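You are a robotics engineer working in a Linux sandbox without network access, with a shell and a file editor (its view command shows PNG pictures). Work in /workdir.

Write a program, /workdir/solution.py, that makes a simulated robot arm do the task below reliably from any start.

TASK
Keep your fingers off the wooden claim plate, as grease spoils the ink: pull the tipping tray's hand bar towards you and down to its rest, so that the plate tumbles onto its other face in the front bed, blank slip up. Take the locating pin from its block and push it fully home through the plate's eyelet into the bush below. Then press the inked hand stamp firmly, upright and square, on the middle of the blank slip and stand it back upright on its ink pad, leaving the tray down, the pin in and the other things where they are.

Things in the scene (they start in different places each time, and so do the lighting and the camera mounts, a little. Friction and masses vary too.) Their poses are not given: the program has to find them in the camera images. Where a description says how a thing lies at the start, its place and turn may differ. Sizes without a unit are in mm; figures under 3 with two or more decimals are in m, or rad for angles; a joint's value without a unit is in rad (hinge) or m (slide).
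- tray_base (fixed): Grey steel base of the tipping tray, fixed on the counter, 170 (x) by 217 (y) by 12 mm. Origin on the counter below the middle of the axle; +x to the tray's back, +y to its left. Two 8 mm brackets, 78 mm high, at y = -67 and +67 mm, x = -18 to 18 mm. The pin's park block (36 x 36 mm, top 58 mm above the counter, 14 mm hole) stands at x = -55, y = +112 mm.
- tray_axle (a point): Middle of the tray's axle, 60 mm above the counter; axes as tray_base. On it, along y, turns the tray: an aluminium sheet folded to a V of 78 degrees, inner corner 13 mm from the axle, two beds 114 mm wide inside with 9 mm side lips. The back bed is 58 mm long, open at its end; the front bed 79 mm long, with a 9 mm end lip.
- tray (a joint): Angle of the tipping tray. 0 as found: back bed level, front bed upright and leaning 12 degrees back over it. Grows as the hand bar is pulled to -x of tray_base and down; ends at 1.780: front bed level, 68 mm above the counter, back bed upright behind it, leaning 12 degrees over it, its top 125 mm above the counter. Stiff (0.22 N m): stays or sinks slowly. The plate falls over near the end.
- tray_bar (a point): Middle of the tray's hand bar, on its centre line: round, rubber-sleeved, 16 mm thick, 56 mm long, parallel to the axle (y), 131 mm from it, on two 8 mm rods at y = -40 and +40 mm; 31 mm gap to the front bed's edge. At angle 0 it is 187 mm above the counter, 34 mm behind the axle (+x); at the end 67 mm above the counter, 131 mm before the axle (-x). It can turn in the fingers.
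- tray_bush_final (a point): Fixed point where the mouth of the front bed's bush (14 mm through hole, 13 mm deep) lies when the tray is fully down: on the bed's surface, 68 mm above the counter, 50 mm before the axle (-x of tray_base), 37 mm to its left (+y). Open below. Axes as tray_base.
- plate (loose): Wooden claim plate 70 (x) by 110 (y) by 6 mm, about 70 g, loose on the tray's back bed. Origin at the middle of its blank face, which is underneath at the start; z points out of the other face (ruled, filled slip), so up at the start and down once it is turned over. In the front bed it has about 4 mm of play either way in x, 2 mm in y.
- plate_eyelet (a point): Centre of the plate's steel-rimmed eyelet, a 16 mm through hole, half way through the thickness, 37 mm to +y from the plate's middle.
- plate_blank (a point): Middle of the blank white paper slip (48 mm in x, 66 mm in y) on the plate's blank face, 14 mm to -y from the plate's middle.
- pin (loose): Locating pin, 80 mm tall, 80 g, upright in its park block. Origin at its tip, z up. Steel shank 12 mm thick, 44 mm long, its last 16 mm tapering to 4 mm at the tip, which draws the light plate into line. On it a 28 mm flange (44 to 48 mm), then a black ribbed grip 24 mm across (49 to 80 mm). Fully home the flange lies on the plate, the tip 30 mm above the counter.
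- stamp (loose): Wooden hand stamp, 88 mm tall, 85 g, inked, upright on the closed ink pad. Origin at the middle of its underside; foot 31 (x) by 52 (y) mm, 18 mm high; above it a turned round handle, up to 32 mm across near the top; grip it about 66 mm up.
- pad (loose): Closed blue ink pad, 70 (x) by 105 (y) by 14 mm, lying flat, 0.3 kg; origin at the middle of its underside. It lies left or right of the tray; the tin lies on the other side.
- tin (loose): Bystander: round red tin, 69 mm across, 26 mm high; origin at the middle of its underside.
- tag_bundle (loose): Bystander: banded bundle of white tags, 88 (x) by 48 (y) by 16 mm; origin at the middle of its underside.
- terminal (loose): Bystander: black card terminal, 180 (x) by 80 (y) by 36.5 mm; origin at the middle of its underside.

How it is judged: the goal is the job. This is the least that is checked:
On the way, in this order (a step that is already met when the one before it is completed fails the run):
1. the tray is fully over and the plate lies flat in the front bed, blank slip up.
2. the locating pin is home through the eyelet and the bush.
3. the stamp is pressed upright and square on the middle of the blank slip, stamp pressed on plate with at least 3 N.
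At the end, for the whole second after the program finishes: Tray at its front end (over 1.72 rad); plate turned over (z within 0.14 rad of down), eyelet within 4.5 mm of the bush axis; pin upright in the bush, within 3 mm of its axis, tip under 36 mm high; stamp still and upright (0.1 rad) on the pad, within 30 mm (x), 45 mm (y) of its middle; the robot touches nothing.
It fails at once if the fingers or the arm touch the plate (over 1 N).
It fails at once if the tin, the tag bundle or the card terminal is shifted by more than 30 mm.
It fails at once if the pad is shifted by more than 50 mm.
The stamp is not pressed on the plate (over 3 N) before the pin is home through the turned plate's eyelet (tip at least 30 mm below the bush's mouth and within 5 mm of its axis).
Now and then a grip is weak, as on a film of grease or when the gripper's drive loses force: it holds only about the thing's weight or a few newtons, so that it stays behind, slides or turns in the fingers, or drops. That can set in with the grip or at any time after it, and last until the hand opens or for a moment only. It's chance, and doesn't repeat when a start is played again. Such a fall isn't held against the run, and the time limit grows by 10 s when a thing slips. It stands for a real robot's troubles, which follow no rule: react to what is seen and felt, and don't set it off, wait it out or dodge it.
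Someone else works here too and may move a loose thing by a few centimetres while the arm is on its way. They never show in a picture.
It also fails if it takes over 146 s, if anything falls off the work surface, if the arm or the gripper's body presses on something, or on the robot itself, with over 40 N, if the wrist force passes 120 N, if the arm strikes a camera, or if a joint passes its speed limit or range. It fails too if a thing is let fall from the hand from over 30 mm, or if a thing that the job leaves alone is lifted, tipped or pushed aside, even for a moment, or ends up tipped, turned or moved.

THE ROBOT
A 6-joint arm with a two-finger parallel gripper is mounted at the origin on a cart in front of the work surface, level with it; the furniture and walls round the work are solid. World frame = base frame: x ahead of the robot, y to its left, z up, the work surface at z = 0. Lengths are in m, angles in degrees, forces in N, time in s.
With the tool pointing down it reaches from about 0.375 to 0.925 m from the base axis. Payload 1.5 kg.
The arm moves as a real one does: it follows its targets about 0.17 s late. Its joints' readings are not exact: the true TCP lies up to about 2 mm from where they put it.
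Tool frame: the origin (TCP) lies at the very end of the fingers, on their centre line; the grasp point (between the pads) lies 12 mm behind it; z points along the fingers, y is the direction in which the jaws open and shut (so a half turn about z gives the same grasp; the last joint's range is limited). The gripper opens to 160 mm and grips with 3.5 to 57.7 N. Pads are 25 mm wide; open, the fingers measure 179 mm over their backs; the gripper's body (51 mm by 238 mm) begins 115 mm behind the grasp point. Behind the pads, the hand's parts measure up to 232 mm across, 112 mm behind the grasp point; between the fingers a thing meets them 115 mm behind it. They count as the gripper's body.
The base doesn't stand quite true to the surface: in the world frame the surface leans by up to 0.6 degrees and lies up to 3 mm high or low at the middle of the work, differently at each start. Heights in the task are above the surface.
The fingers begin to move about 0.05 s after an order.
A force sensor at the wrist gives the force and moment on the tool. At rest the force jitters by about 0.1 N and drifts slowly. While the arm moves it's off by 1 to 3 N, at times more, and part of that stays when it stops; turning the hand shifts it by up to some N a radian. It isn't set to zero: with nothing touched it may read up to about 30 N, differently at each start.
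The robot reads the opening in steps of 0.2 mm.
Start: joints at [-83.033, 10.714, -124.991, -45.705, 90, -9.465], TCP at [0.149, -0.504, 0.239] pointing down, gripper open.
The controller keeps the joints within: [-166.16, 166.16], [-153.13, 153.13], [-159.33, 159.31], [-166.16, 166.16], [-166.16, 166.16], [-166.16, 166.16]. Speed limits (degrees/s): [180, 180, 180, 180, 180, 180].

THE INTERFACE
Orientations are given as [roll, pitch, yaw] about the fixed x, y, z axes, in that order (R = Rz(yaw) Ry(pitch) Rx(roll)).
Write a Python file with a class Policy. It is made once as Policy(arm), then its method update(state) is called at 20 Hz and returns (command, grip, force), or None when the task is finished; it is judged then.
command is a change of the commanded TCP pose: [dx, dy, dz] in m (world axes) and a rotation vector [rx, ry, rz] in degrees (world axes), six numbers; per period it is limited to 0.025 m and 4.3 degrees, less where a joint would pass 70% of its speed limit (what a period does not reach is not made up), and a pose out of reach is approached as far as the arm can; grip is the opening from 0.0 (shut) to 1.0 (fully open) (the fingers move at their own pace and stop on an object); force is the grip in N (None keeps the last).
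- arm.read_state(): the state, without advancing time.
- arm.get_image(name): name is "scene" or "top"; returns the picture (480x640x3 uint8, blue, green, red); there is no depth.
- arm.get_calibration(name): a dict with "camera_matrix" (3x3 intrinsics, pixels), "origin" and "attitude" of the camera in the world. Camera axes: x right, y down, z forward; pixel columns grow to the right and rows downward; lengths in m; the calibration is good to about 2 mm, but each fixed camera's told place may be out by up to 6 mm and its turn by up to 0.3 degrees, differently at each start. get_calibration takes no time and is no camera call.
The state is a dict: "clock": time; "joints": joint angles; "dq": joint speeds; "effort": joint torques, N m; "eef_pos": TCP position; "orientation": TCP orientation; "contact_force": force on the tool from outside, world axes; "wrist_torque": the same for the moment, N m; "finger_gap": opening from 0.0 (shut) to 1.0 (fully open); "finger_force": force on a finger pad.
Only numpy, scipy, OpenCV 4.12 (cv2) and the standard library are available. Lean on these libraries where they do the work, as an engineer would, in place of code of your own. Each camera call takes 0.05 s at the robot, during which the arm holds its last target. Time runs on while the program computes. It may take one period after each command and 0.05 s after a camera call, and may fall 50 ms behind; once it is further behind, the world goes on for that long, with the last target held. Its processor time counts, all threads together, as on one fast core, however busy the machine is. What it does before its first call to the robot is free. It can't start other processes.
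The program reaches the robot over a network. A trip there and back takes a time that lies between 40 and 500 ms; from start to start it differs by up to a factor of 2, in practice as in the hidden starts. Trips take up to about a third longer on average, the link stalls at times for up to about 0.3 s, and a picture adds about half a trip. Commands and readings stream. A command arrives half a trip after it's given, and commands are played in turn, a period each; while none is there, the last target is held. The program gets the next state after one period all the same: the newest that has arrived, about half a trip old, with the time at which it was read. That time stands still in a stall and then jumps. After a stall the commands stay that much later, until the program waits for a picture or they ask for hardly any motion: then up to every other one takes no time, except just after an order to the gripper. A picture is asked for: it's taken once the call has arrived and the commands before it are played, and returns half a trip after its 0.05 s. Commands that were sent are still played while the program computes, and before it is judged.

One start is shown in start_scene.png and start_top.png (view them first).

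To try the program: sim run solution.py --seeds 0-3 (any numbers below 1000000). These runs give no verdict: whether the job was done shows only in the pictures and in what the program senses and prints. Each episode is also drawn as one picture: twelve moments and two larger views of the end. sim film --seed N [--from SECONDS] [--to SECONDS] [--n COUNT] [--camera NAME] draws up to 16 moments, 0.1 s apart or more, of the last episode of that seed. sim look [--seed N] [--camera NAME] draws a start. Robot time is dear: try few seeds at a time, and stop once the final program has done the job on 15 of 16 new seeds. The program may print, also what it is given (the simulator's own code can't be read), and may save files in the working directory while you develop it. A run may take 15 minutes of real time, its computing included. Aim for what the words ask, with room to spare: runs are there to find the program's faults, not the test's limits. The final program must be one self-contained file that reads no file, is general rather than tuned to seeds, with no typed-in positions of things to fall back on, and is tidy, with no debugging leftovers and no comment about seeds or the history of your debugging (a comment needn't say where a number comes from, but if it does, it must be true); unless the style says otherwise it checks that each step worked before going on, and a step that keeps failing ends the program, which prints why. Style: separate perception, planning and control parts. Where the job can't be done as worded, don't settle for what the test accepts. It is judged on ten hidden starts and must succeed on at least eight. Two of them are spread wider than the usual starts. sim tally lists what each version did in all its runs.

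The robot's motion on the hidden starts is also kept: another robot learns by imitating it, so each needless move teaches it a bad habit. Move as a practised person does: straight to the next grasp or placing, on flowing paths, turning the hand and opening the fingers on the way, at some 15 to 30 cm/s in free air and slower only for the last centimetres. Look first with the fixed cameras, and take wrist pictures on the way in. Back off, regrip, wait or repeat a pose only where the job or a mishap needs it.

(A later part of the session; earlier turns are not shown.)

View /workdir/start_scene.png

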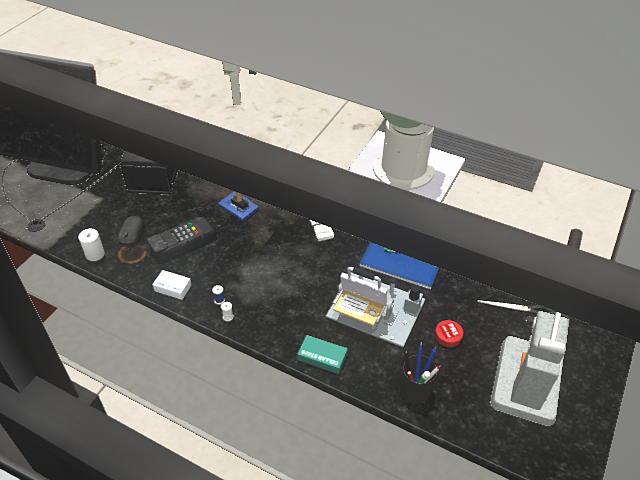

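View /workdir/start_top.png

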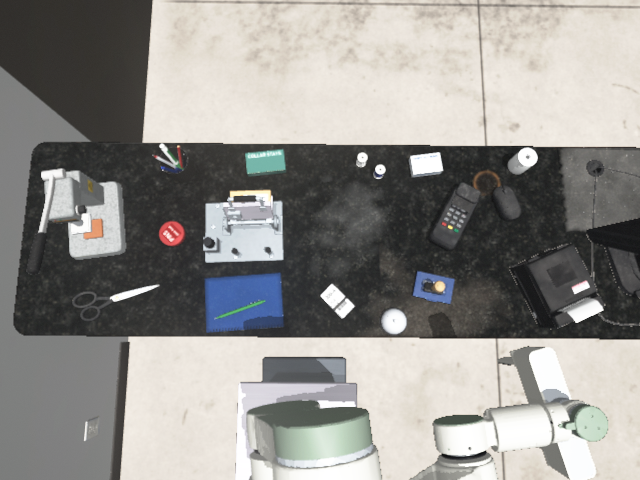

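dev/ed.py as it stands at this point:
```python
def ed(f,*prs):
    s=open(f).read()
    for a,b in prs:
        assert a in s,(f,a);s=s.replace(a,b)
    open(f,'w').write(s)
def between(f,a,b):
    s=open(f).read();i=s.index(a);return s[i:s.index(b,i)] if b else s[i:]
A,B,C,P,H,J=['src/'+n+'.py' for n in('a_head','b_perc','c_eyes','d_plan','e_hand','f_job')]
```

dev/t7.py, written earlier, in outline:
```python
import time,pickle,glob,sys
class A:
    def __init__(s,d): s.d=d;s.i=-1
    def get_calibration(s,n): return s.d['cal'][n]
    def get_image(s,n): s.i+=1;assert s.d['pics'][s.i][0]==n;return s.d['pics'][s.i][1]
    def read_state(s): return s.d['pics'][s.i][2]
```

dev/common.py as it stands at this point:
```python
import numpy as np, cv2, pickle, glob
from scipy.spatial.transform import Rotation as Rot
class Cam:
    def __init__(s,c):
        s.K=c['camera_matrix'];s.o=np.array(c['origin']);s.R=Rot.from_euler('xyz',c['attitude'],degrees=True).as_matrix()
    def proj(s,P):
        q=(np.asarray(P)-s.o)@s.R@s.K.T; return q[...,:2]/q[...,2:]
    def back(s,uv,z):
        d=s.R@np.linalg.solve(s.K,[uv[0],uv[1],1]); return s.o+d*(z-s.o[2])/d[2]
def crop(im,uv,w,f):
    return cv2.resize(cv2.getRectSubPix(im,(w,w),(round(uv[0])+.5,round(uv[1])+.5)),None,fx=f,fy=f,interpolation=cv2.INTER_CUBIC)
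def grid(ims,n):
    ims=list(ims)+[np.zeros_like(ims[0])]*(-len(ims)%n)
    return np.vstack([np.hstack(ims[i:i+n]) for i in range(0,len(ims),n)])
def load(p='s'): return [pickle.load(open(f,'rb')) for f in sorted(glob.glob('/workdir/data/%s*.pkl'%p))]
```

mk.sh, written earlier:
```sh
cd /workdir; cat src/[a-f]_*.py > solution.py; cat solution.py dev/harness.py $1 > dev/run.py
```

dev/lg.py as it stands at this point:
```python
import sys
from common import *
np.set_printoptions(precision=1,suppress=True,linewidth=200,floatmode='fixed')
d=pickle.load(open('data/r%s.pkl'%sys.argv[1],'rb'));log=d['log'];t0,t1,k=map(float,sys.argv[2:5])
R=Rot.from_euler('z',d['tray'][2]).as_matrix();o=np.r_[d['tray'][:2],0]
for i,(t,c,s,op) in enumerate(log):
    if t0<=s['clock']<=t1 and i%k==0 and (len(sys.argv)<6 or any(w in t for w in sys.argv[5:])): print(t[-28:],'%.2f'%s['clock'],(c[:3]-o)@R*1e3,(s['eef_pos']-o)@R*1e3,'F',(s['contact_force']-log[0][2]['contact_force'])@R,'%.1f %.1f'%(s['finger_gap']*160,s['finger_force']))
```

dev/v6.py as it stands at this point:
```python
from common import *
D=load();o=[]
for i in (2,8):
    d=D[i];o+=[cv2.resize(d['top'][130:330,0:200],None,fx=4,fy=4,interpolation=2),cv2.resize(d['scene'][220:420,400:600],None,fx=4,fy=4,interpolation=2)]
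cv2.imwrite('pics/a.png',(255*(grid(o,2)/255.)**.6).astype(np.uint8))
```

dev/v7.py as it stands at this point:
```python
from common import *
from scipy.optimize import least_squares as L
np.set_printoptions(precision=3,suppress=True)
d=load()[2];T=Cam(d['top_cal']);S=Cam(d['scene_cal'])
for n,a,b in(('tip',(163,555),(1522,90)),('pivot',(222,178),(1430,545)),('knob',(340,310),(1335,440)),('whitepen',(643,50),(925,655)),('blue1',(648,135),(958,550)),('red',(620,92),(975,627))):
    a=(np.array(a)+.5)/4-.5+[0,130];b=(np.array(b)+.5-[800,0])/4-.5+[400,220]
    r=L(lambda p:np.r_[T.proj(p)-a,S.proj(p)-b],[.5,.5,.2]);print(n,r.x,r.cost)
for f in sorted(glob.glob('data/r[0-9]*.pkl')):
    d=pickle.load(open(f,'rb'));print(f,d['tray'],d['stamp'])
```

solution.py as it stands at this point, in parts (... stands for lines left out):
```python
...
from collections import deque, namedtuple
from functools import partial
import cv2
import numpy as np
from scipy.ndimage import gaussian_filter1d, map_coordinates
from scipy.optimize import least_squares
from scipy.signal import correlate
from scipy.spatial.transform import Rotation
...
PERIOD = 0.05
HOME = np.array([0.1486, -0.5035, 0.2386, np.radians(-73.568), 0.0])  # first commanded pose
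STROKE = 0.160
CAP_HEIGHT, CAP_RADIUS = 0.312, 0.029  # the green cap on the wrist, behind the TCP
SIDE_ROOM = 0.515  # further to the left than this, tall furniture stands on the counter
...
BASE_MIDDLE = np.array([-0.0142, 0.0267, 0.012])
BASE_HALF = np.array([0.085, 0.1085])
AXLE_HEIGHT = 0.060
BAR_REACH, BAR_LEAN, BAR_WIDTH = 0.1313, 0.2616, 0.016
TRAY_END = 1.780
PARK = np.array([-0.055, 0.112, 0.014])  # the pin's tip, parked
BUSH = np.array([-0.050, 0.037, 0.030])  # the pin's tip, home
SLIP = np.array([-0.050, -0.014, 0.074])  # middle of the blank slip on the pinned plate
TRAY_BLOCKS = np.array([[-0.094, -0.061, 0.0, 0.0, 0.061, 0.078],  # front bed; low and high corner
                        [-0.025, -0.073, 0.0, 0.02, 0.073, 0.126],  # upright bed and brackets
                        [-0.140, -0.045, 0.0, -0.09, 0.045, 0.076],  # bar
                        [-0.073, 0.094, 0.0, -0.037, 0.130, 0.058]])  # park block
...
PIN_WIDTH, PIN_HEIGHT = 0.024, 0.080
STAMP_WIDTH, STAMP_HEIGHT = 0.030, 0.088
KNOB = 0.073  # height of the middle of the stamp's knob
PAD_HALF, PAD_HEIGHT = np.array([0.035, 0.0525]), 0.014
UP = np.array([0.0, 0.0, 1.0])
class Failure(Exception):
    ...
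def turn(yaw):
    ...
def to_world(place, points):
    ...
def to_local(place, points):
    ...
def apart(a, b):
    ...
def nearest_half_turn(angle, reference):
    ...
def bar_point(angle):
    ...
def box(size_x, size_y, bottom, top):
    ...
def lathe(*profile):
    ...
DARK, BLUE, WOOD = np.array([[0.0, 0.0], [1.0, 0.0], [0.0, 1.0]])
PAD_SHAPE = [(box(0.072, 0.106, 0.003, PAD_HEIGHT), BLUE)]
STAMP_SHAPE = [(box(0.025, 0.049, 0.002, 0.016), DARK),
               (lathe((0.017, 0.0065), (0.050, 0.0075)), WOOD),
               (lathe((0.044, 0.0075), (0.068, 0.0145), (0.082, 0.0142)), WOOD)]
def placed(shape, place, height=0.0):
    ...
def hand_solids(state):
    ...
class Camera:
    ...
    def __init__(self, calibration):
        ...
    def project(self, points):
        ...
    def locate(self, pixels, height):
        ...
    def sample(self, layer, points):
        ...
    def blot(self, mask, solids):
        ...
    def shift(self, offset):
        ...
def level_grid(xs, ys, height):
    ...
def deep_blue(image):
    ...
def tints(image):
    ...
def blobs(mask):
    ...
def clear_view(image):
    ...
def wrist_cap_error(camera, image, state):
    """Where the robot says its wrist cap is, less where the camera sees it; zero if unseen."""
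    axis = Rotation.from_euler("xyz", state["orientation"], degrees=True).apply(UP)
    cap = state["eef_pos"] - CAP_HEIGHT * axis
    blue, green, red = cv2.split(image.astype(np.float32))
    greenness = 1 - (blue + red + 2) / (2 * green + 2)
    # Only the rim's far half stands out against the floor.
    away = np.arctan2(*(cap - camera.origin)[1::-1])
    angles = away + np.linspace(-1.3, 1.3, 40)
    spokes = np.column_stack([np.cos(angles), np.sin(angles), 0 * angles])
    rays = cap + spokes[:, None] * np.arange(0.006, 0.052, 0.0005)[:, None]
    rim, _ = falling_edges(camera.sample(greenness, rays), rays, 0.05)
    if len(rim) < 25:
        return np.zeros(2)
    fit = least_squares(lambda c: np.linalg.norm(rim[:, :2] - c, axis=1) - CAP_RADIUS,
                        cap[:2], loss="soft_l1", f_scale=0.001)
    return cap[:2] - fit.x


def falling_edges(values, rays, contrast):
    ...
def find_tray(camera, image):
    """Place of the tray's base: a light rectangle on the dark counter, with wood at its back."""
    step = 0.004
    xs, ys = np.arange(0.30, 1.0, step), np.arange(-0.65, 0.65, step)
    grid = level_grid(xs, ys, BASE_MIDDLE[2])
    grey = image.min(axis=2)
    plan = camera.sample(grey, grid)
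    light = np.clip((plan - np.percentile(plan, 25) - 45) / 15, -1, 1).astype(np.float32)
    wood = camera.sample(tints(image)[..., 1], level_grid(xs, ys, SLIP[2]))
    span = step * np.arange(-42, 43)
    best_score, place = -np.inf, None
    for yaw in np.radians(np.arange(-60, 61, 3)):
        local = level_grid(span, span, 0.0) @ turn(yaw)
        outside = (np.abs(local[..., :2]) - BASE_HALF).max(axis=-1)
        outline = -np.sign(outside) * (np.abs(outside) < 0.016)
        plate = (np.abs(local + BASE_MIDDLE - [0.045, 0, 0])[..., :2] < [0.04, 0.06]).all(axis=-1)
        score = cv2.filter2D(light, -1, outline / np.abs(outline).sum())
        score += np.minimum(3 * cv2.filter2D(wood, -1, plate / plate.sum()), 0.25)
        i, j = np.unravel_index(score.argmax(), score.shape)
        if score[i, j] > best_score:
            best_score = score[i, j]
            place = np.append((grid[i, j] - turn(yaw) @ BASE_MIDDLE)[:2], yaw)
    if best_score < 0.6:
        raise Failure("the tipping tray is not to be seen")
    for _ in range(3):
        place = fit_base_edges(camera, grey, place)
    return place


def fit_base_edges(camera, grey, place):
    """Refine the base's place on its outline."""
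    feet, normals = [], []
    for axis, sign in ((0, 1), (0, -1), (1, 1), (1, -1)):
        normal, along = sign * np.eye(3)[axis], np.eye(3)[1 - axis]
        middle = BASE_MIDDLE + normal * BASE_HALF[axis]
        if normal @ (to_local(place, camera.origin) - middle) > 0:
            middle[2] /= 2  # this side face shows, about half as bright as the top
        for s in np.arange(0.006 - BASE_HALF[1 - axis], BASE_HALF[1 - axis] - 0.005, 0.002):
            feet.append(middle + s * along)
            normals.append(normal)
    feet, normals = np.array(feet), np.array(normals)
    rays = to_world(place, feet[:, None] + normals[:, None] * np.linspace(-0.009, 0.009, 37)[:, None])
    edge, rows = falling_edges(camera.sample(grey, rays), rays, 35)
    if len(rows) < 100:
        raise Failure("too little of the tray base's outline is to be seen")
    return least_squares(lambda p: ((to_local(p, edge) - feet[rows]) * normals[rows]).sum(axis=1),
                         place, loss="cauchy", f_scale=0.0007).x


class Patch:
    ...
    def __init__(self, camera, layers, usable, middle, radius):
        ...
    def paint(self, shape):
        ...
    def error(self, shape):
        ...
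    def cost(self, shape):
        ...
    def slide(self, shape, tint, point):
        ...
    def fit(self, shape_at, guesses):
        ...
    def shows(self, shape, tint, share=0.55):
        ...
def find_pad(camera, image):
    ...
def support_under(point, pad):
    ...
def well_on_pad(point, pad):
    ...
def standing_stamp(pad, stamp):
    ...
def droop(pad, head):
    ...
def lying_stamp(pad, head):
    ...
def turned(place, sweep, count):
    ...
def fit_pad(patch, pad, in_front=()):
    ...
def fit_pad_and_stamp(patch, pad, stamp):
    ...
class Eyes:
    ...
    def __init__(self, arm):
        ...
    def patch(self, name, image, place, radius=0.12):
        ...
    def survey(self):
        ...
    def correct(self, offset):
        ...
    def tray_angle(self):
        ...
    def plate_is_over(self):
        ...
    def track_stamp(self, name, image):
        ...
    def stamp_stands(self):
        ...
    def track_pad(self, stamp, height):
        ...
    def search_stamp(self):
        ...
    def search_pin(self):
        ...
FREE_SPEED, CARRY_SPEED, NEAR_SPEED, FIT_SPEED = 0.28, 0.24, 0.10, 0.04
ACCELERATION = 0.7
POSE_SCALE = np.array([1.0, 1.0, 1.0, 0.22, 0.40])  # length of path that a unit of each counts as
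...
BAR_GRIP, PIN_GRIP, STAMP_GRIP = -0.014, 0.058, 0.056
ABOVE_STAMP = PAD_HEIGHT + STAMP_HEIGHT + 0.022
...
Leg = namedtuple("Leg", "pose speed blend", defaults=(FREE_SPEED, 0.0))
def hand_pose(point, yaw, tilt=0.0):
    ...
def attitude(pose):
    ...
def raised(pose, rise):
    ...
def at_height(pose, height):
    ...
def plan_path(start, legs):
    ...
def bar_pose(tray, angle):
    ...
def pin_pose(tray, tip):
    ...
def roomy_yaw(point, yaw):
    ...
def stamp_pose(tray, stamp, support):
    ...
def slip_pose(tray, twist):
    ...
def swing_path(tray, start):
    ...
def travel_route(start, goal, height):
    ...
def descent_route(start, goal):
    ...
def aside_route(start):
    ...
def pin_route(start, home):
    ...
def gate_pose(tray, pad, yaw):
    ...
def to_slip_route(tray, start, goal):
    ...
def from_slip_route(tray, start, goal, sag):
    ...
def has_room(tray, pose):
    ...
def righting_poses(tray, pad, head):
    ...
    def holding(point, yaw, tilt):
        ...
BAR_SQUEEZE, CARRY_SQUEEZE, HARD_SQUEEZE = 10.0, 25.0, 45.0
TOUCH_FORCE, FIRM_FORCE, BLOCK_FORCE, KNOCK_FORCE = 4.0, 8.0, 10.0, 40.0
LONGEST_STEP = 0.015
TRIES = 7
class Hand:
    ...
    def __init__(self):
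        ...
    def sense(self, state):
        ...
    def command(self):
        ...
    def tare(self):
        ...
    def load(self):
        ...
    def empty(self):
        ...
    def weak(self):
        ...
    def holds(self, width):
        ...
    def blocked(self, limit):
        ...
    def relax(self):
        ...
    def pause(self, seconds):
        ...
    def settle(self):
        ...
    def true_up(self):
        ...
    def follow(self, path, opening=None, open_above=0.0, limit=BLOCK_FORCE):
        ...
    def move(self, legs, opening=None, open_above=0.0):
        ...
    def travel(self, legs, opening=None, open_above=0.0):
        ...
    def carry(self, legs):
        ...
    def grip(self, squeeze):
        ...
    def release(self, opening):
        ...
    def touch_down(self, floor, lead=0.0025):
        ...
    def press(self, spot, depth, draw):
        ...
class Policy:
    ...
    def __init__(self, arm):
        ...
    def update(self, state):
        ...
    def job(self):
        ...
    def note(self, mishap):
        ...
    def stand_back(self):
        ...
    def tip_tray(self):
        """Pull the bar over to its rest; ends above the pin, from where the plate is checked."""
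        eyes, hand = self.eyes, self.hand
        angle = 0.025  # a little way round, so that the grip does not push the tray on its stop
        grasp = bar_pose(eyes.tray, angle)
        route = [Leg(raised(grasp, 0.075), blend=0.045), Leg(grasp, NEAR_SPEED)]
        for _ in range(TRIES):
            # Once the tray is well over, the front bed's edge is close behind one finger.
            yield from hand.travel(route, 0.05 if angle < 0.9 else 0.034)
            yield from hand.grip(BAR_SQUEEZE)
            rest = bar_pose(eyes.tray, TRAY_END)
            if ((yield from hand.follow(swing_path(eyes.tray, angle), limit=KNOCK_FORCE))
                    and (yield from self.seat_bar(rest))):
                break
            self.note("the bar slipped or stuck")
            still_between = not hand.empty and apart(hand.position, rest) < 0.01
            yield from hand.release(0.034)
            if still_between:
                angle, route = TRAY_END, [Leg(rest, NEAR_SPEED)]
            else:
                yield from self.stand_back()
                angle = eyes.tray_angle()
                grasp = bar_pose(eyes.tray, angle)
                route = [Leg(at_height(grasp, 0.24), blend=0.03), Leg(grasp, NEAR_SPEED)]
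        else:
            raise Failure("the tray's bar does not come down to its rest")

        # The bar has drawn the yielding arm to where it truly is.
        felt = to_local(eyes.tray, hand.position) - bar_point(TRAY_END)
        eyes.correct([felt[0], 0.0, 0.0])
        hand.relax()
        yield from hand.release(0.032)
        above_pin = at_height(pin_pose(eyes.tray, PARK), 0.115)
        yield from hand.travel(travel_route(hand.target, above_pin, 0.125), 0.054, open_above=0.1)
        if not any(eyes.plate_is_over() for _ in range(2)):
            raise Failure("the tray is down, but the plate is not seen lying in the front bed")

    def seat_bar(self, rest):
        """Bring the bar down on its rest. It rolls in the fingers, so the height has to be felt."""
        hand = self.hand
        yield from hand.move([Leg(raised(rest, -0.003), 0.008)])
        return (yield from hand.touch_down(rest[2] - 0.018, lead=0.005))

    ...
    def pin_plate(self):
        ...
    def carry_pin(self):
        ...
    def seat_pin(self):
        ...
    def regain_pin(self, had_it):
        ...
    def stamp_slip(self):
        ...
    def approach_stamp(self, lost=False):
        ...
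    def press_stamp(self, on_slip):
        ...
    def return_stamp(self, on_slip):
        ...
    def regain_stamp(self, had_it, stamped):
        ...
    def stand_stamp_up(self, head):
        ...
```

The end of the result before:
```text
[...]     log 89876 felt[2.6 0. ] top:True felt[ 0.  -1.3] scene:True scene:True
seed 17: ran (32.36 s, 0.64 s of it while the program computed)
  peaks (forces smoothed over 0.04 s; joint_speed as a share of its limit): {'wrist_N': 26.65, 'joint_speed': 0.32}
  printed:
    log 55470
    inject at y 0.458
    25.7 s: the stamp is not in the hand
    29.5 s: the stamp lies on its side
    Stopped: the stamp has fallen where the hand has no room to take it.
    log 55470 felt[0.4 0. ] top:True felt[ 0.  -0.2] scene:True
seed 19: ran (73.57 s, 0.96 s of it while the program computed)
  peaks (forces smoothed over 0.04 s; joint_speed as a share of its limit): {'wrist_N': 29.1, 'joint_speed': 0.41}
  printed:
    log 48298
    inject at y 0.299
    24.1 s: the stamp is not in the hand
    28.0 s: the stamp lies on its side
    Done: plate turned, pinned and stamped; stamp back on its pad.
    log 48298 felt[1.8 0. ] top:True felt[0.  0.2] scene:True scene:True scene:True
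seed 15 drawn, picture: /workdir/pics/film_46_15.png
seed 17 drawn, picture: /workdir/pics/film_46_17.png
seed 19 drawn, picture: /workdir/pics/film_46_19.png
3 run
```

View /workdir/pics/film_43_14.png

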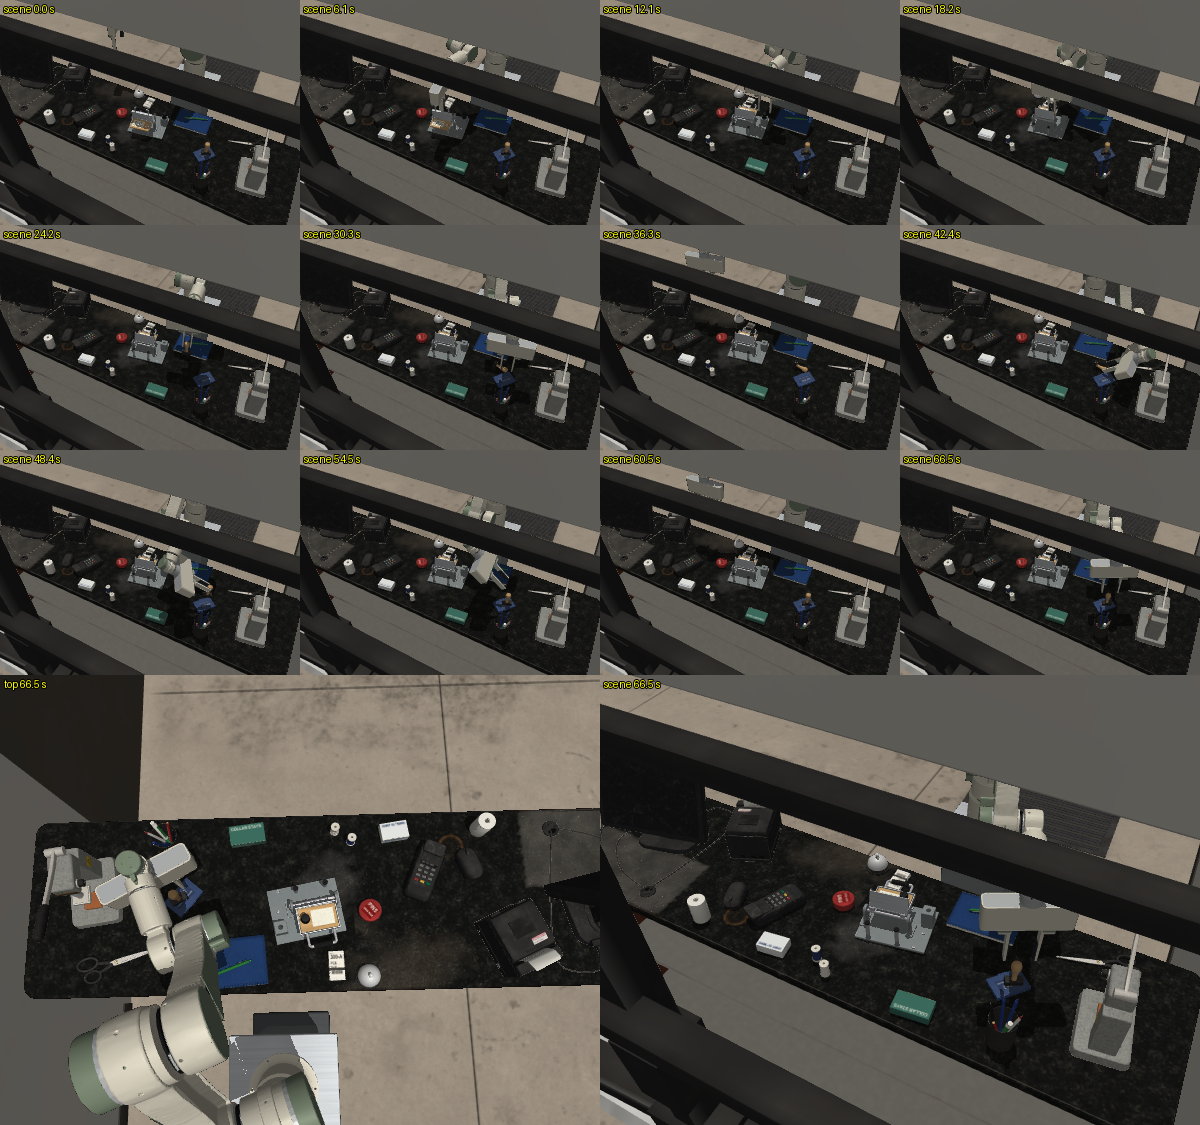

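```bash
cd /workdir; PYTHONPATH=dev python3 - <<'E'
from ed import *
ed(J,(between(J,'        if not any(eyes.plate_is_over()','    def seat_bar'),'''        if not eyes.plate_is_over():
            self.note("the plate is not seen from above the pin")
            yield from self.stand_back()
            if not eyes.plate_is_over():
                raise Failure("the tray is down, but the plate does not lie in the front bed")
            yield from hand.travel([Leg(raised(above_pin, 0.05), blend=0.02), Leg(above_pin)])

'''))
E
cat > dev/inj_leave.py <<'E'

def _leave(self,on_slip):
    yield from self.hand.release(.05)
    yield from self.stand_back()
    self._a.get_image('top');raise Failure('left on slip for measuring')
Policy.return_stamp=_leave
E
sh dev/mk.sh dev/inj_leave.py; sim run dev/run.py --seeds 20-23 > dev/o.txt; cat dev/o.txt | grep -v drawn
cat > dev/t9.py <<'E'
from t7 import *
from common import grid
o=[]
for k in sys.argv[1:]:
    d=pickle.load(open('data/r%s.pkl'%k,'rb'));T=Camera(d['cal']['top']);T.origin=d['org'][0];im=d['pics'][-1][1];tr=d['tray']
    g=to_world(tr,level_grid(np.arange(.01,-.11,-.00025),np.arange(.06,-.06,-.00025),.076));o.append(cv2.remap(im,*T.project(g).astype(np.float32).transpose(2,0,1).copy(),cv2.INTER_CUBIC))
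    for pts,_ in placed(STAMP_SHAPE,np.r_[to_world(tr,SLIP)[:2],tr[2]],.074)[::2]:
        q=to_local(tr,T.locate(T.project(pts),.076));cv2.polylines(o[-1],[cv2.convexHull((np.c_[.06-q[:,1],.01-q[:,0]]/.00025).astype(np.int32))],True,(0,0,255))
cv2.imwrite('pics/a.png',grid(o,4))
exec(open('solution.py').read().replace('    if best_score < 0.6','    print("%.2f"%best_score,end=" ")\n    if best_score < 0.6').replace('    if len(rim) < 25','    print("rim",len(rim),end=" ")\n    if len(rim) < 25').replace('    if len(rows) < 100','    print(len(rows),end=" ")\n    if len(rows) < 100'))
for f in sorted(glob.glob('data/r[0-9]*.pkl')):
    d=pickle.load(open(f,'rb'));e=Eyes(A(d));e.survey();print(share(e,'top',d['pics'][0][1]),e.usable['scene'].any())
E
K=$(grep -o 'log [0-9]*' dev/o.txt | cut -c5-); OPENBLAS_NUM_THREADS=1 python3 dev/t9.py $K; for k in $K; do python3 dev/lg.py $k 0 90 4 press_stamp/press _leave/release | tail -4; done
```

View /workdir/pics/a.png

```bash
cd /workdir; sed -n '/^# -* Control/,$p' solution.py; awk 'length>105' solution.py; wc -l solution.py
```

```text
seed 20: ran (35.43 s, 0.56 s of it while the program computed)
  peaks (forces smoothed over 0.04 s; joint_speed as a share of its limit): {'wrist_N': 29.01, 'joint_speed': 0.32}
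  printed:
    Stopped: left on slip for measuring.
    log 94566 felt[0.4 0. ] top:True felt[ 0.  -0.6] scene:True
seed 21: ran (39.8 s, 0.56 s of it while the program computed)
  peaks (forces smoothed over 0.04 s; joint_speed as a share of its limit): {'wrist_N': 24.18, 'joint_speed': 0.35}
  printed:
    Stopped: left on slip for measuring.
    log 35946 felt[-2.6  0. ] top:True felt[ 0.  -3.2] scene:None top:False
seed 22: ran (37.5 s, 0.43 s of it while the program computed)
  peaks (forces smoothed over 0.04 s; joint_speed as a share of its limit): {'wrist_N': 24.14, 'joint_speed': 0.32}
  printed:
    Stopped: left on slip for measuring.
    log 99047 felt[-2.1  0. ] top:True felt[ 0.  -0.2] scene:True
seed 23: ran (36.9 s, 0.53 s of it while the program computed)
  peaks (forces smoothed over 0.04 s; joint_speed as a share of its limit): {'wrist_N': 25.4, 'joint_speed': 0.35}
  printed:
    Stopped: left on slip for measuring.
    log 98265 felt[-3.6  0. ] top:True felt[0.  0.3] scene:True
4 run
rim 40 1.02 313 315 315 [96.5 86.2] True
rim 40 1.05 333 332 332 [95.4 80.3] True
rim 40 1.05 340 337 337 [97.2 86.9] True
rim 40 1.01 344 356 356 [96.6 92.4] True
rim 40 1.02 335 329 329 [97.9 92.4] True
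rim 40 1.01 335 339 340 [95.3 86.6] True
rim 40 1.04 320 321 321 [96.5 78.7] True
rim 40 1.03 319 321 321 [97.1 86.8] True
rim 40 1.04 302 330 330 [95.3 88.9] True
rim 40 1.02 336 337 337 [96.4 79.3] True
rim 40 1.03 315 316 316 [97.5 84.4] False
rim 40 1.05 329 331 331 [96.5 81.7] True
rim 40 1.05 343 347 347 [93.9 93.2] True
rim 40 1.01 326 335 335 [97.5 87.9] True
rim 40 1.05 343 344 346 [93.4 81.1] True
rim 40 1.03 338 335 335 [98.  79.2] True
rim 40 1.02 328 327 327 [97.8 82.8] True
rim 40 1.00 346 337 337 [97.4 80.1] True
rim 40 1.06 330 330 330 [95.4 78.1] True
rim 40 1.00 346 346 346 [96.3 76.7] True
rim 40 1.04 319 319 319 [97.6 75.6] True
rim 40 1.06 339 340 340 [94.5 85.6] True
rim 40 1.02 335 331 332 [95.7 95. ] True
rim 40 0.99 341 340 340 [96.7 82.3] True
stamp_slip/press_stamp/press 29.16 [-53.3 -13.5 129.0] [-48.0 -14.3 132.0] F [-3.8 -0.6 10.7] 29.1 25.0
stamp_slip/press_stamp/press 29.34 [-53.4 -13.5 129.0] [-47.9 -14.3 132.0] F [-4.2 -0.4 11.4] 29.1 25.0
stamp_slip/press_stamp/press 29.56 [-53.4 -13.5 128.9] [-48.1 -14.3 132.0] F [-1.6 -1.6 10.6] 29.1 25.0
mp_slip/_leave/release/pause 29.76 [-50.0 -14.0 132.1] [-48.8 -14.3 132.0] F [-0.5 -2.2 12.7] 29.1 25.0
stamp_slip/press_stamp/press 33.23 [-53.1 -15.2 124.9] [-47.9 -13.7 128.0] F [-2.4 -1.2 10.4] 29.3 25.0
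stamp_slip/press_stamp/press 33.42 [-53.2 -15.2 124.9] [-47.8 -13.6 128.0] F [-2.0 -0.9 10.1] 29.3 25.0
mp_slip/_leave/release/pause 33.62 [-50.0 -14.0 128.1] [-48.7 -13.7 128.0] F [ 1.0 -0.0 11.3] 29.3 25.0
mp_slip/_leave/release/pause 33.83 [-50.0 -14.0 128.1] [-49.2 -13.7 128.0] F [ 0.9  0.4 11.1] 29.3 25.0
stamp_slip/press_stamp/press 31.14 [-53.2 -13.4 129.5] [-48.0 -14.8 132.7] F [-1.8  0.2 11.2] 29.3 25.0
stamp_slip/press_stamp/press 31.35 [-53.3 -13.4 129.4] [-47.7 -14.8 132.7] F [-1.8  0.7 12.1] 29.3 25.0
mp_slip/_leave/release/pause 31.55 [-50.0 -14.0 132.6] [-48.0 -14.8 132.7] F [-1.9  0.4 13.5] 29.3 25.0
mp_slip/_leave/release/pause 31.73 [-50.0 -14.0 132.6] [-49.2 -14.6 132.5] F [-1.5 -0.2 14.8] 29.3 25.0
stamp_slip/press_stamp/press 30.72 [-53.4 -14.1 127.0] [-47.5 -14.0 130.2] F [-4.5  2.7 11.2] 29.1 25.0
stamp_slip/press_stamp/press 30.91 [-53.4 -14.1 127.0] [-47.5 -14.0 130.2] F [-4.5  2.8 11.5] 29.1 25.0
mp_slip/_leave/release/pause 31.07 [-50.0 -14.0 130.2] [-48.8 -13.9 130.0] F [-4.5  2.7 14.5] 29.1 25.0
mp_slip/_leave/release/pause 31.32 [-50.0 -14.0 130.2] [-49.6 -13.9 129.9] F [-3.5  2.7 13.6] 29.1 25.0
```

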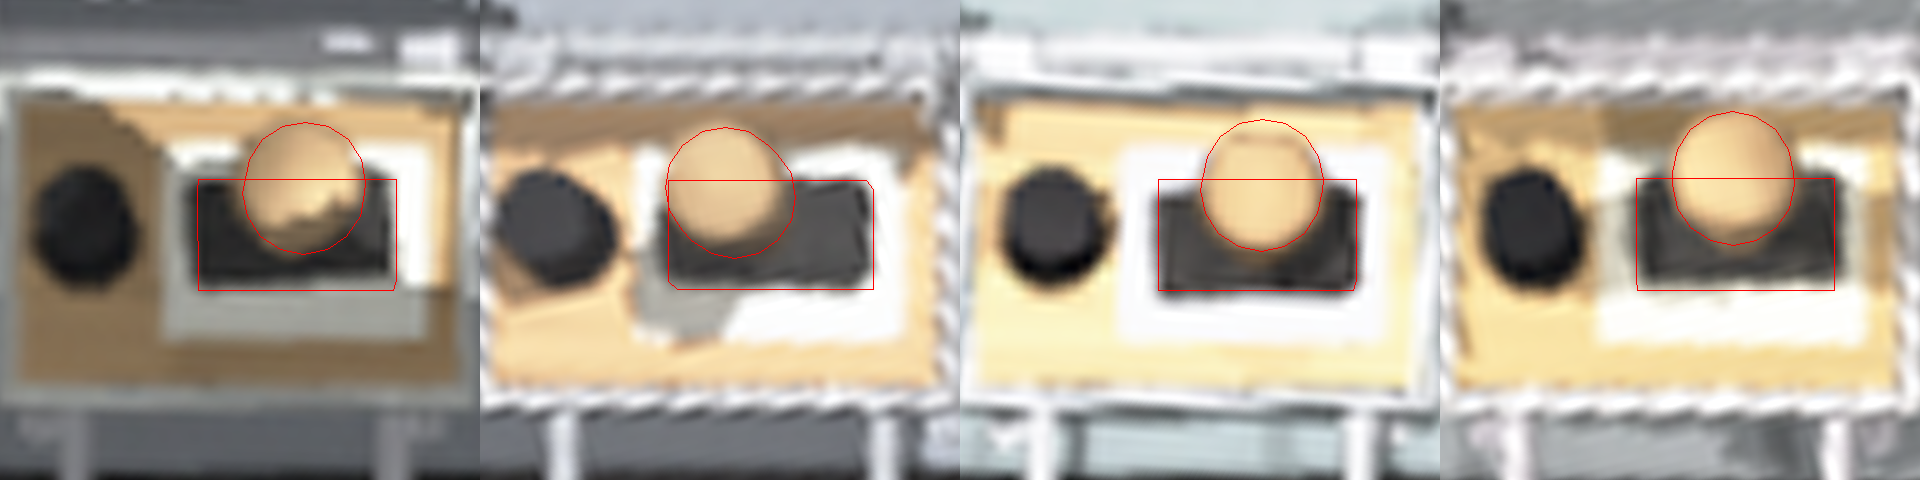

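```text
# ----------------------------------------------------------------------------- Control

BAR_SQUEEZE, CARRY_SQUEEZE, HARD_SQUEEZE = 10.0, 25.0, 45.0
TOUCH_FORCE, FIRM_FORCE, BLOCK_FORCE, KNOCK_FORCE = 4.0, 8.0, 10.0, 40.0
LONGEST_STEP = 0.015
TRIES = 7


class Hand:
    """Motions of the arm and the gripper. Each is a generator that yields once per period."""

    def __init__(self):
        self.target, self.sent = HOME.copy(), HOME.copy()
        self.opening, self.squeeze = STROKE, BAR_SQUEEZE
        self.forces = deque(maxlen=20)
        self.clock = self.position = self.force = self.free_force = self.gap = self.pinch = None

    def sense(self, state):
        self.clock = state["clock"]
        self.position = np.array(state["eef_pos"])
        self.force = np.array(state["contact_force"])
        self.gap, self.pinch = state["finger_gap"] * STROKE, state["finger_force"]
        self.forces.append(self.force)
        if self.free_force is None:
            self.tare()

    def command(self):
        """The step towards the target, kept small enough for the robot to take all of it."""
        step = self.target - self.sent
        step /= max(np.linalg.norm(step * POSE_SCALE) / LONGEST_STEP, 1.0)
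        spin = (attitude(self.sent + step) * attitude(self.sent).inv()).as_rotvec(degrees=True)
        self.sent = self.sent + step
        return np.append(step[:3], spin), self.opening / STROKE, self.squeeze

    def tare(self):
        """Take the force of the last second as that of a hand that touches nothing."""
        self.free_force = np.median(self.forces, axis=0)

    @property
    def load(self):
        return self.force - self.free_force

    @property
    def empty(self):
        """Whether the fingers have shut on nothing."""
        return self.opening == 0.0 and self.gap < 0.010

    @property
    def weak(self):
        """Whether the fingers pinch with much less than the force that was ordered."""
        return self.pinch < 0.8 * self.squeeze

    def holds(self, width):
        return abs(self.gap - width) < 0.003 and not self.weak

    def blocked(self, limit):
        held_up = self.load[2] > limit and self.target[2] < self.position[2] - 0.003
        return held_up or np.linalg.norm(self.load) > KNOCK_FORCE

    def relax(self):
        """Stop pushing: aim for where the hand is."""
        self.target = hand_pose(self.position, *self.target[3:])

    def pause(self, seconds):
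        for _ in range(round(seconds / PERIOD)):
            yield

    def settle(self):
        """Wait until the readings have caught up with the target."""
        for _ in self.pause(1.5):
            if np.linalg.norm(self.position - self.target[:3]) < 0.002:
                break
            yield
        yield from self.pause(0.15)

    def true_up(self):
        """In free air, make up any part of the last move that was out of the arm's reach."""
        yield from self.settle()
        if np.linalg.norm(self.position - self.target[:3]) > 0.004:
            goal = self.target
            self.relax()
            self.sent = self.target
            yield from self.move([Leg(goal, NEAR_SPEED)])

    def follow(self, path, opening=None, open_above=0.0, limit=BLOCK_FORCE):
        """Play a path, setting the opening on the way; False if blocked or the thing is lost."""
        for pose in path:
            if self.blocked(limit):
                self.relax()
                yield from self.pause(1.1)  # until the readings are of the relaxed arm
                return False
            if self.empty:
                return False
            if opening is not None and pose[2] > open_above:
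                self.opening = opening
            self.target = pose
            yield
        return True

    def move(self, legs, opening=None, open_above=0.0):
        return (yield from self.follow(plan_path(self.target, legs), opening, open_above))

    def travel(self, legs, opening=None, open_above=0.0):
        """A move of the open hand that nothing should be in the way of."""
        if not (yield from self.move(legs, opening, open_above)):
            raise Failure("the hand ran into something on its way")

    def carry(self, legs):
        """Take the gripped thing along the legs; False after a mishap.

        If the grip is felt to weaken while the thing is still over its seat, it is put back.
        """
        seat = self.target
        for pose in plan_path(seat, legs):
            if self.weak and apart(self.target, seat) < 0.015:
                yield from self.move([Leg(at_height(seat, self.target[2]))])
                yield from self.settle()
                yield from self.move([Leg(seat, FIT_SPEED)])
                return False
            if not (yield from self.follow([pose])):
                return False
        return True

    def grip(self, squeeze):
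        """Shut the fingers and wait until they have stopped."""
        self.tare()
        wide, self.opening, self.squeeze = self.opening, 0.0, squeeze
        gap, since, was_open = self.gap, self.clock, False
        for _ in self.pause(3.0):
            is_open = self.gap > wide - 0.003
            was_open = was_open or is_open
            if is_open or not was_open or abs(self.gap - gap) > 0.0005:
                gap, since = self.gap, self.clock
            elif self.clock - since > 0.08:
                return
            yield

    def release(self, opening):
        seconds = 0.22 + max(opening - self.gap, 0.0) / 0.18
        self.opening = opening
        yield from self.pause(seconds)

    def touch_down(self, floor, lead=0.0025):
        """Creep down until something bears; False if nothing does above the floor.

        The target never leads the measured height by more than lead, which bounds the force
        however late the readings are.
        """
        start = self.target[2]
        for _ in self.pause(2.5 + (start - floor) / lead):
            if self.empty:
                return False
            if self.load[2] > TOUCH_FORCE and self.position[2] < start + 0.03:
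                return True
            if self.position[2] < floor:
                return False
            wanted = min(self.position[2], start) - lead - self.target[2]
            self.target = raised(self.target, np.clip(wanted, -1.8 * lead * PERIOD, 0.0))
            yield
        return False

    def press(self, spot, depth, draw):
        """Bear down on what was touched; True once that was felt to be firm for a while.

        The arm gives outwards under an upward load; drawing the target in keeps it on the spot.
        """
        outward = np.append(spot[:2], 0.0) / np.hypot(*spot[:2])
        rest = hand_pose([*spot[:2], self.position[2]], *self.target[3:])
        loaded = rest - hand_pose(depth * UP + draw * outward, 0.0)
        since, firm = self.clock, False
        for _ in self.pause(2.5):
            self.target = self.target + 0.4 * (loaded - self.target)
            if self.load[2] < FIRM_FORCE:
                since = self.clock
            firm = self.clock - since > 0.6
            if firm or self.empty:
                break
            yield
        self.target = rest
        return firm


class Policy:
    """Runs the steps of the job, checks each and repeats one that went wrong."""

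    def __init__(self, arm):
        self.eyes, self.hand = Eyes(arm), Hand()
        self.twist = 0.0  # turn of the hand from the foot of the stamp that it holds
        self.steps = self.job()

    def update(self, state):
        self.hand.sense(state)
        try:
            next(self.steps)
        except StopIteration:
            print("Done: plate turned, pinned and stamped; stamp back on its pad.")
            return None
        except Failure as failure:
            print(f"Stopped: {failure}.")
            return None
        return self.hand.command()

    def job(self):
        self.eyes.survey()
        yield from self.tip_tray()
        yield from self.pin_plate()
        yield from self.stamp_slip()

    def note(self, mishap):
        print(f"{self.hand.clock:.1f} s: {mishap}")

    def stand_back(self):
        """Clear the cameras' view, to seek something that was lost."""
        yield from self.hand.travel(aside_route(self.hand.target))
        yield from self.hand.true_up()

    # The tray

    def tip_tray(self):
        """Pull the bar over to its rest; ends above the pin, from where the plate is checked."""
        eyes, hand = self.eyes, self.hand
        angle = 0.025  # a little way round, so that the grip does not push the tray on its stop
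        grasp = bar_pose(eyes.tray, angle)
        route = [Leg(raised(grasp, 0.075), blend=0.045), Leg(grasp, NEAR_SPEED)]
        for _ in range(TRIES):
            # Once the tray is well over, the front bed's edge is close behind one finger.
            yield from hand.travel(route, 0.05 if angle < 0.9 else 0.034)
            yield from hand.grip(BAR_SQUEEZE)
            rest = bar_pose(eyes.tray, TRAY_END)
            if ((yield from hand.follow(swing_path(eyes.tray, angle), limit=KNOCK_FORCE))
                    and (yield from self.seat_bar(rest))):
                break
            self.note("the bar slipped or stuck")
            still_between = not hand.empty and apart(hand.position, rest) < 0.01
            yield from hand.release(0.034)
            if still_between:
                angle, route = TRAY_END, [Leg(rest, NEAR_SPEED)]
            else:
                yield from self.stand_back()
                angle = eyes.tray_angle()
                grasp = bar_pose(eyes.tray, angle)
                route = [Leg(at_height(grasp, 0.24), blend=0.03), Leg(grasp, NEAR_SPEED)]
        else:
            raise Failure("the tray's bar does not come down to its rest")

        # The bar has drawn the yielding arm to where it truly is.
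        felt = to_local(eyes.tray, hand.position) - bar_point(TRAY_END)
        eyes.correct([felt[0], 0.0, 0.0])
        hand.relax()
        yield from hand.release(0.032)
        above_pin = at_height(pin_pose(eyes.tray, PARK), 0.115)
        yield from hand.travel(travel_route(hand.target, above_pin, 0.125), 0.054, open_above=0.1)
        if not eyes.plate_is_over():
            self.note("the plate is not seen from above the pin")
            yield from self.stand_back()
            if not eyes.plate_is_over():
                raise Failure("the tray is down, but the plate does not lie in the front bed")
            yield from hand.travel([Leg(raised(above_pin, 0.05), blend=0.02), Leg(above_pin)])

    def seat_bar(self, rest):
        """Bring the bar down on its rest. It rolls in the fingers, so the height has to be felt."""
        hand = self.hand
        yield from hand.move([Leg(raised(rest, -0.003), 0.008)])
        return (yield from hand.touch_down(rest[2] - 0.018, lead=0.005))

    # The pin

    def pin_plate(self):
        """Move the pin from its block to the bush and press it home."""
        eyes, hand = self.eyes, self.hand
        seat = PARK
        route = [Leg(pin_pose(eyes.tray, seat), NEAR_SPEED)]
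        for _ in range(TRIES):
            if (yield from hand.move(route, 0.054 if seat is PARK else 0.044)):
                yield from hand.grip(CARRY_SQUEEZE)
            had_it = hand.opening == 0.0 and abs(hand.gap - PIN_WIDTH) < 0.003
            if hand.holds(PIN_WIDTH):
                if (seat is BUSH or (yield from self.carry_pin())) and (yield from self.seat_pin()):
                    yield from hand.release(0.040)
                    return
            self.note("the pin is not in the hand" if hand.empty else "the grip on the pin is poor")
            seat, route = yield from self.regain_pin(had_it)
        raise Failure("the pin does not go home")

    def carry_pin(self):
        """Take the gripped pin to the bush; True if its shank went in."""
        eyes, hand = self.eyes, self.hand
        # The parked pin draws the hand sideways too, but for its millimetre of play.
        felt = (to_local(eyes.tray, hand.position) - PARK)[1]
        eyes.correct([0.0, felt + np.clip(felt, -0.001, 0.001), 0.0])
        home = pin_pose(eyes.tray, BUSH)
        hand.target = pin_pose(eyes.tray, PARK)
        went_in = yield from hand.carry(pin_route(hand.target, home))
        for bearing in np.radians([180, 0, 90, 270, 135, 225, 45, 315]):
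            if went_in or hand.empty or apart(hand.target, home) > 0.012:
                return went_in
            if hand.position[2] < home[2] + 0.022:
                return True  # it has slid in the fingers, so its flange bears early
            self.note("the pin's tip missed the hole")
            beside = pin_pose(eyes.tray, BUSH + turn(bearing) @ [0.004, 0.0, 0.0])
            clear = raised(beside, SLIP[2] - BUSH[2] + 0.004)
            yield from hand.move([Leg(at_height(hand.target, clear[2]), FIT_SPEED, 0.002),
                                  Leg(clear, FIT_SPEED)])
            yield from hand.settle()
            if (yield from hand.touch_down(clear[2] - 0.016, lead=0.004)):
                hand.relax()
            else:
                went_in = yield from hand.move([Leg(raised(beside, 0.002), FIT_SPEED / 2)])
        raise Failure("the pin's tip does not find the hole")

    def seat_pin(self):
        """Press the pin down; True if its flange bears firmly at the height of the plate."""
        hand = self.hand
        home = pin_pose(self.eyes.tray, BUSH)
        return (not hand.weak
                and (yield from hand.touch_down(home[2] - 0.004))
                and (yield from hand.press(hand.target, depth=0.003, draw=0.0))
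                and abs(hand.position[2] - home[2]) < 0.004)

    def regain_pin(self, had_it):
        """Where the pin stands after a mishap, and the route to grip it there."""
        eyes, hand = self.eyes, self.hand
        seat = next((s for s in (PARK, BUSH)
                     if had_it and apart(hand.position, pin_pose(eyes.tray, s)) < 0.008), None)
        still_between = seat is not None and not hand.empty
        if seat is None and had_it and not hand.empty:
            raise Failure("the pin struck something on its way")
        yield from hand.release(0.044)
        if seat is None:
            yield from self.stand_back()
            seat = eyes.search_pin()
        grasp = pin_pose(eyes.tray, seat)
        route = [] if still_between else travel_route(hand.target, raised(grasp, 0.05), 0.14)
        return seat, route + [Leg(grasp, NEAR_SPEED)]

    # The stamp

    def stamp_slip(self):
        """Stamp the slip and stand the stamp back on its pad."""
        eyes, hand = self.eyes, self.hand
        stamped = False
        grasp = yield from self.approach_stamp()
        for _ in range(TRIES):
            on_slip = apart(grasp, slip_pose(eyes.tray, self.twist)) < 0.01
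            if (yield from hand.move(descent_route(hand.target, grasp))):
                yield from hand.grip(CARRY_SQUEEZE)
            had_it = hand.opening == 0.0 and not hand.empty
            carrying = hand.holds(STAMP_WIDTH)
            # Off the pad the dark foot's turn cannot be seen, so the stamp goes there first.
            if carrying and not stamped and (on_slip or support_under(grasp, eyes.pad)):
                stamped = carrying = yield from self.press_stamp(on_slip)
                on_slip = True
            if carrying and (yield from self.return_stamp(on_slip)):
                yield from hand.release(0.05)
                yield from hand.travel([Leg(at_height(hand.target, ABOVE_STAMP))])
                if stamped and eyes.stamp_stands() and well_on_pad(eyes.stamp, eyes.pad):
                    return
                grasp = yield from self.approach_stamp()
            else:
                self.note("the stamp is not in the hand" if hand.empty
                          else "the grip on the stamp is poor")
                grasp = yield from self.regain_stamp(had_it, stamped)
            if stamped and well_on_pad(grasp, eyes.pad):
                return
        raise Failure("the stamp does not get back on its pad" if stamped
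                      else "the slip does not get stamped")

    def approach_stamp(self, lost=False):
        """Go above the stamp and see that it stands there; returns the pose to grip it in."""
        eyes, hand = self.eyes, self.hand
        for _ in range(4):
            sure = False
            if lost:
                yield from self.stand_back()
                head = eyes.search_stamp()
                sure = head is None
                if not sure:
                    self.note("the stamp lies on its side")
                    yield from self.stand_stamp_up(head)
                    continue
            above = at_height(stamp_pose(eyes.tray, eyes.stamp, 0.0), ABOVE_STAMP)
            yield from hand.travel(travel_route(hand.target, above, 0.155), 0.07, open_above=0.12)
            if eyes.stamp_stands() or sure:
                grasp = stamp_pose(eyes.tray, eyes.stamp, support_under(eyes.stamp, eyes.pad))
                self.twist = nearest_half_turn(grasp[3] - eyes.stamp[2], 0.0)
                return grasp
            self.note("the stamp is not where it was")
            lost = True
        raise Failure("the stamp cannot be stood upright")

    def press_stamp(self, on_slip):
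        """Take the gripped stamp to the slip and press it; True if that was firm."""
        hand, tray = self.hand, self.eyes.tray
        goal = slip_pose(tray, self.twist)
        if not on_slip and (yield from hand.carry(to_slip_route(tray, hand.target, goal))):
            hand.tare()
        return (apart(hand.target, goal) < 0.008
                and (yield from hand.touch_down(goal[2] - 0.008))
                and (yield from hand.press(goal, depth=0.0032, draw=0.0034)))

    def return_stamp(self, on_slip):
        """Take the gripped stamp to the pad's middle and set it down; True if it bears there."""
        eyes, hand = self.eyes, self.hand
        start = hand.target
        sag = max(start[2] - slip_pose(eyes.tray, self.twist)[2], 0.0) if on_slip else 0.0
        height = PAD_HEIGHT + STAMP_GRIP
        above = hand_pose([*eyes.pad[:2], height + sag + 0.018], roomy_yaw(eyes.pad, start[3]))
        route = (from_slip_route(eyes.tray, start, above, sag) if on_slip
                 else [Leg(at_height(start, above[2]), NEAR_SPEED, 0.01), Leg(above, NEAR_SPEED)])
        if not (yield from hand.carry(route)):
            return False
        eyes.track_pad([*above[:2], above[3] - self.twist], PAD_HEIGHT + 0.018)
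        eyes.stamp = np.append(eyes.pad[:2], above[3] - self.twist)
        hand.tare()
        goal = hand_pose([*eyes.pad[:2], height + sag + 0.002], above[3])
        yield from hand.move([Leg(at_height(goal, above[2]), NEAR_SPEED, 0.006), Leg(goal, FIT_SPEED)])
        if not (yield from hand.touch_down(height - 0.008, lead=0.002)):
            return False
        hand.target = at_height(goal, hand.position[2])
        return True

    def regain_stamp(self, had_it, stamped):
        """After a mishap: the pose to grip the stamp in, with the open hand at or above it."""
        eyes, hand = self.eyes, self.hand
        on_slip = slip_pose(eyes.tray, self.twist)
        last_seen = stamp_pose(eyes.tray, eyes.stamp, support_under(eyes.stamp, eyes.pad))
        stand = next((pose for pose in (on_slip, last_seen) if apart(hand.position, pose) < 0.025), None)
        still_between = had_it and not hand.empty
        if still_between and stand is None:
            raise Failure("the stamp struck something on its way")
        yield from hand.release(0.05)
        if still_between and not (stamped and stand is last_seen):
            return hand_pose(stand[:3], hand.target[3])
        if had_it and stand is on_slip:
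            yield from hand.travel(travel_route(hand.target, raised(on_slip, 0.05), 0.0))
            return on_slip
        return (yield from self.approach_stamp(lost=stand is not last_seen or not had_it))

    def stand_stamp_up(self, head):
        """Take the lying stamp by its knob and stand it on the pad."""
        eyes, hand = self.eyes, self.hand
        poses = righting_poses(eyes.tray, eyes.pad, head)
        if poses is None:
            raise Failure("the stamp has fallen where the hand has no room to take it")
        pick, stand = poses
        upright = hand_pose([*pick[:2], 0.19], pick[3])
        yield from hand.travel([Leg(upright, blend=0.04), Leg(at_height(pick, 0.15), blend=0.03),
                                Leg(raised(pick, 0.05))], 0.052)
        yield from hand.true_up()
        hand.tare()
        yield from hand.move([Leg(raised(pick, 0.006), FIT_SPEED)])
        yield from hand.touch_down(pick[2] - 0.02)
        yield from hand.move([Leg(at_height(pick, hand.position[2] + 0.001), FIT_SPEED)])
        yield from hand.grip(HARD_SQUEEZE)
        route = [Leg(at_height(pick, 0.19), CARRY_SPEED, 0.03),
                 Leg(at_height(stand, 0.19), CARRY_SPEED, 0.03), Leg(raised(stand, 0.06), NEAR_SPEED)]
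        if (yield from hand.move(route)):
            yield from hand.true_up()
            hand.tare()
            yield from hand.move([Leg(raised(stand, 0.008), FIT_SPEED)])
            yield from hand.touch_down(stand[2] - 0.012)
            hand.relax()
        elif not hand.empty:
            raise Failure("the stamp struck something while it was stood up")
        yield from hand.release(0.06)
        clear = at_height(hand.target, max(hand.target[2], 0.17))
        upright = hand_pose(clear[:3] * [1.0, 0.6, 1.15], 0.0)
        yield from hand.travel([Leg(clear, blend=0.03), Leg(upright)])
                       ((inner, 0.002), (inner + 0.011, 0.002), (inner, -0.127), (inner + 0.03, -0.127))])
1184 solution.py
```

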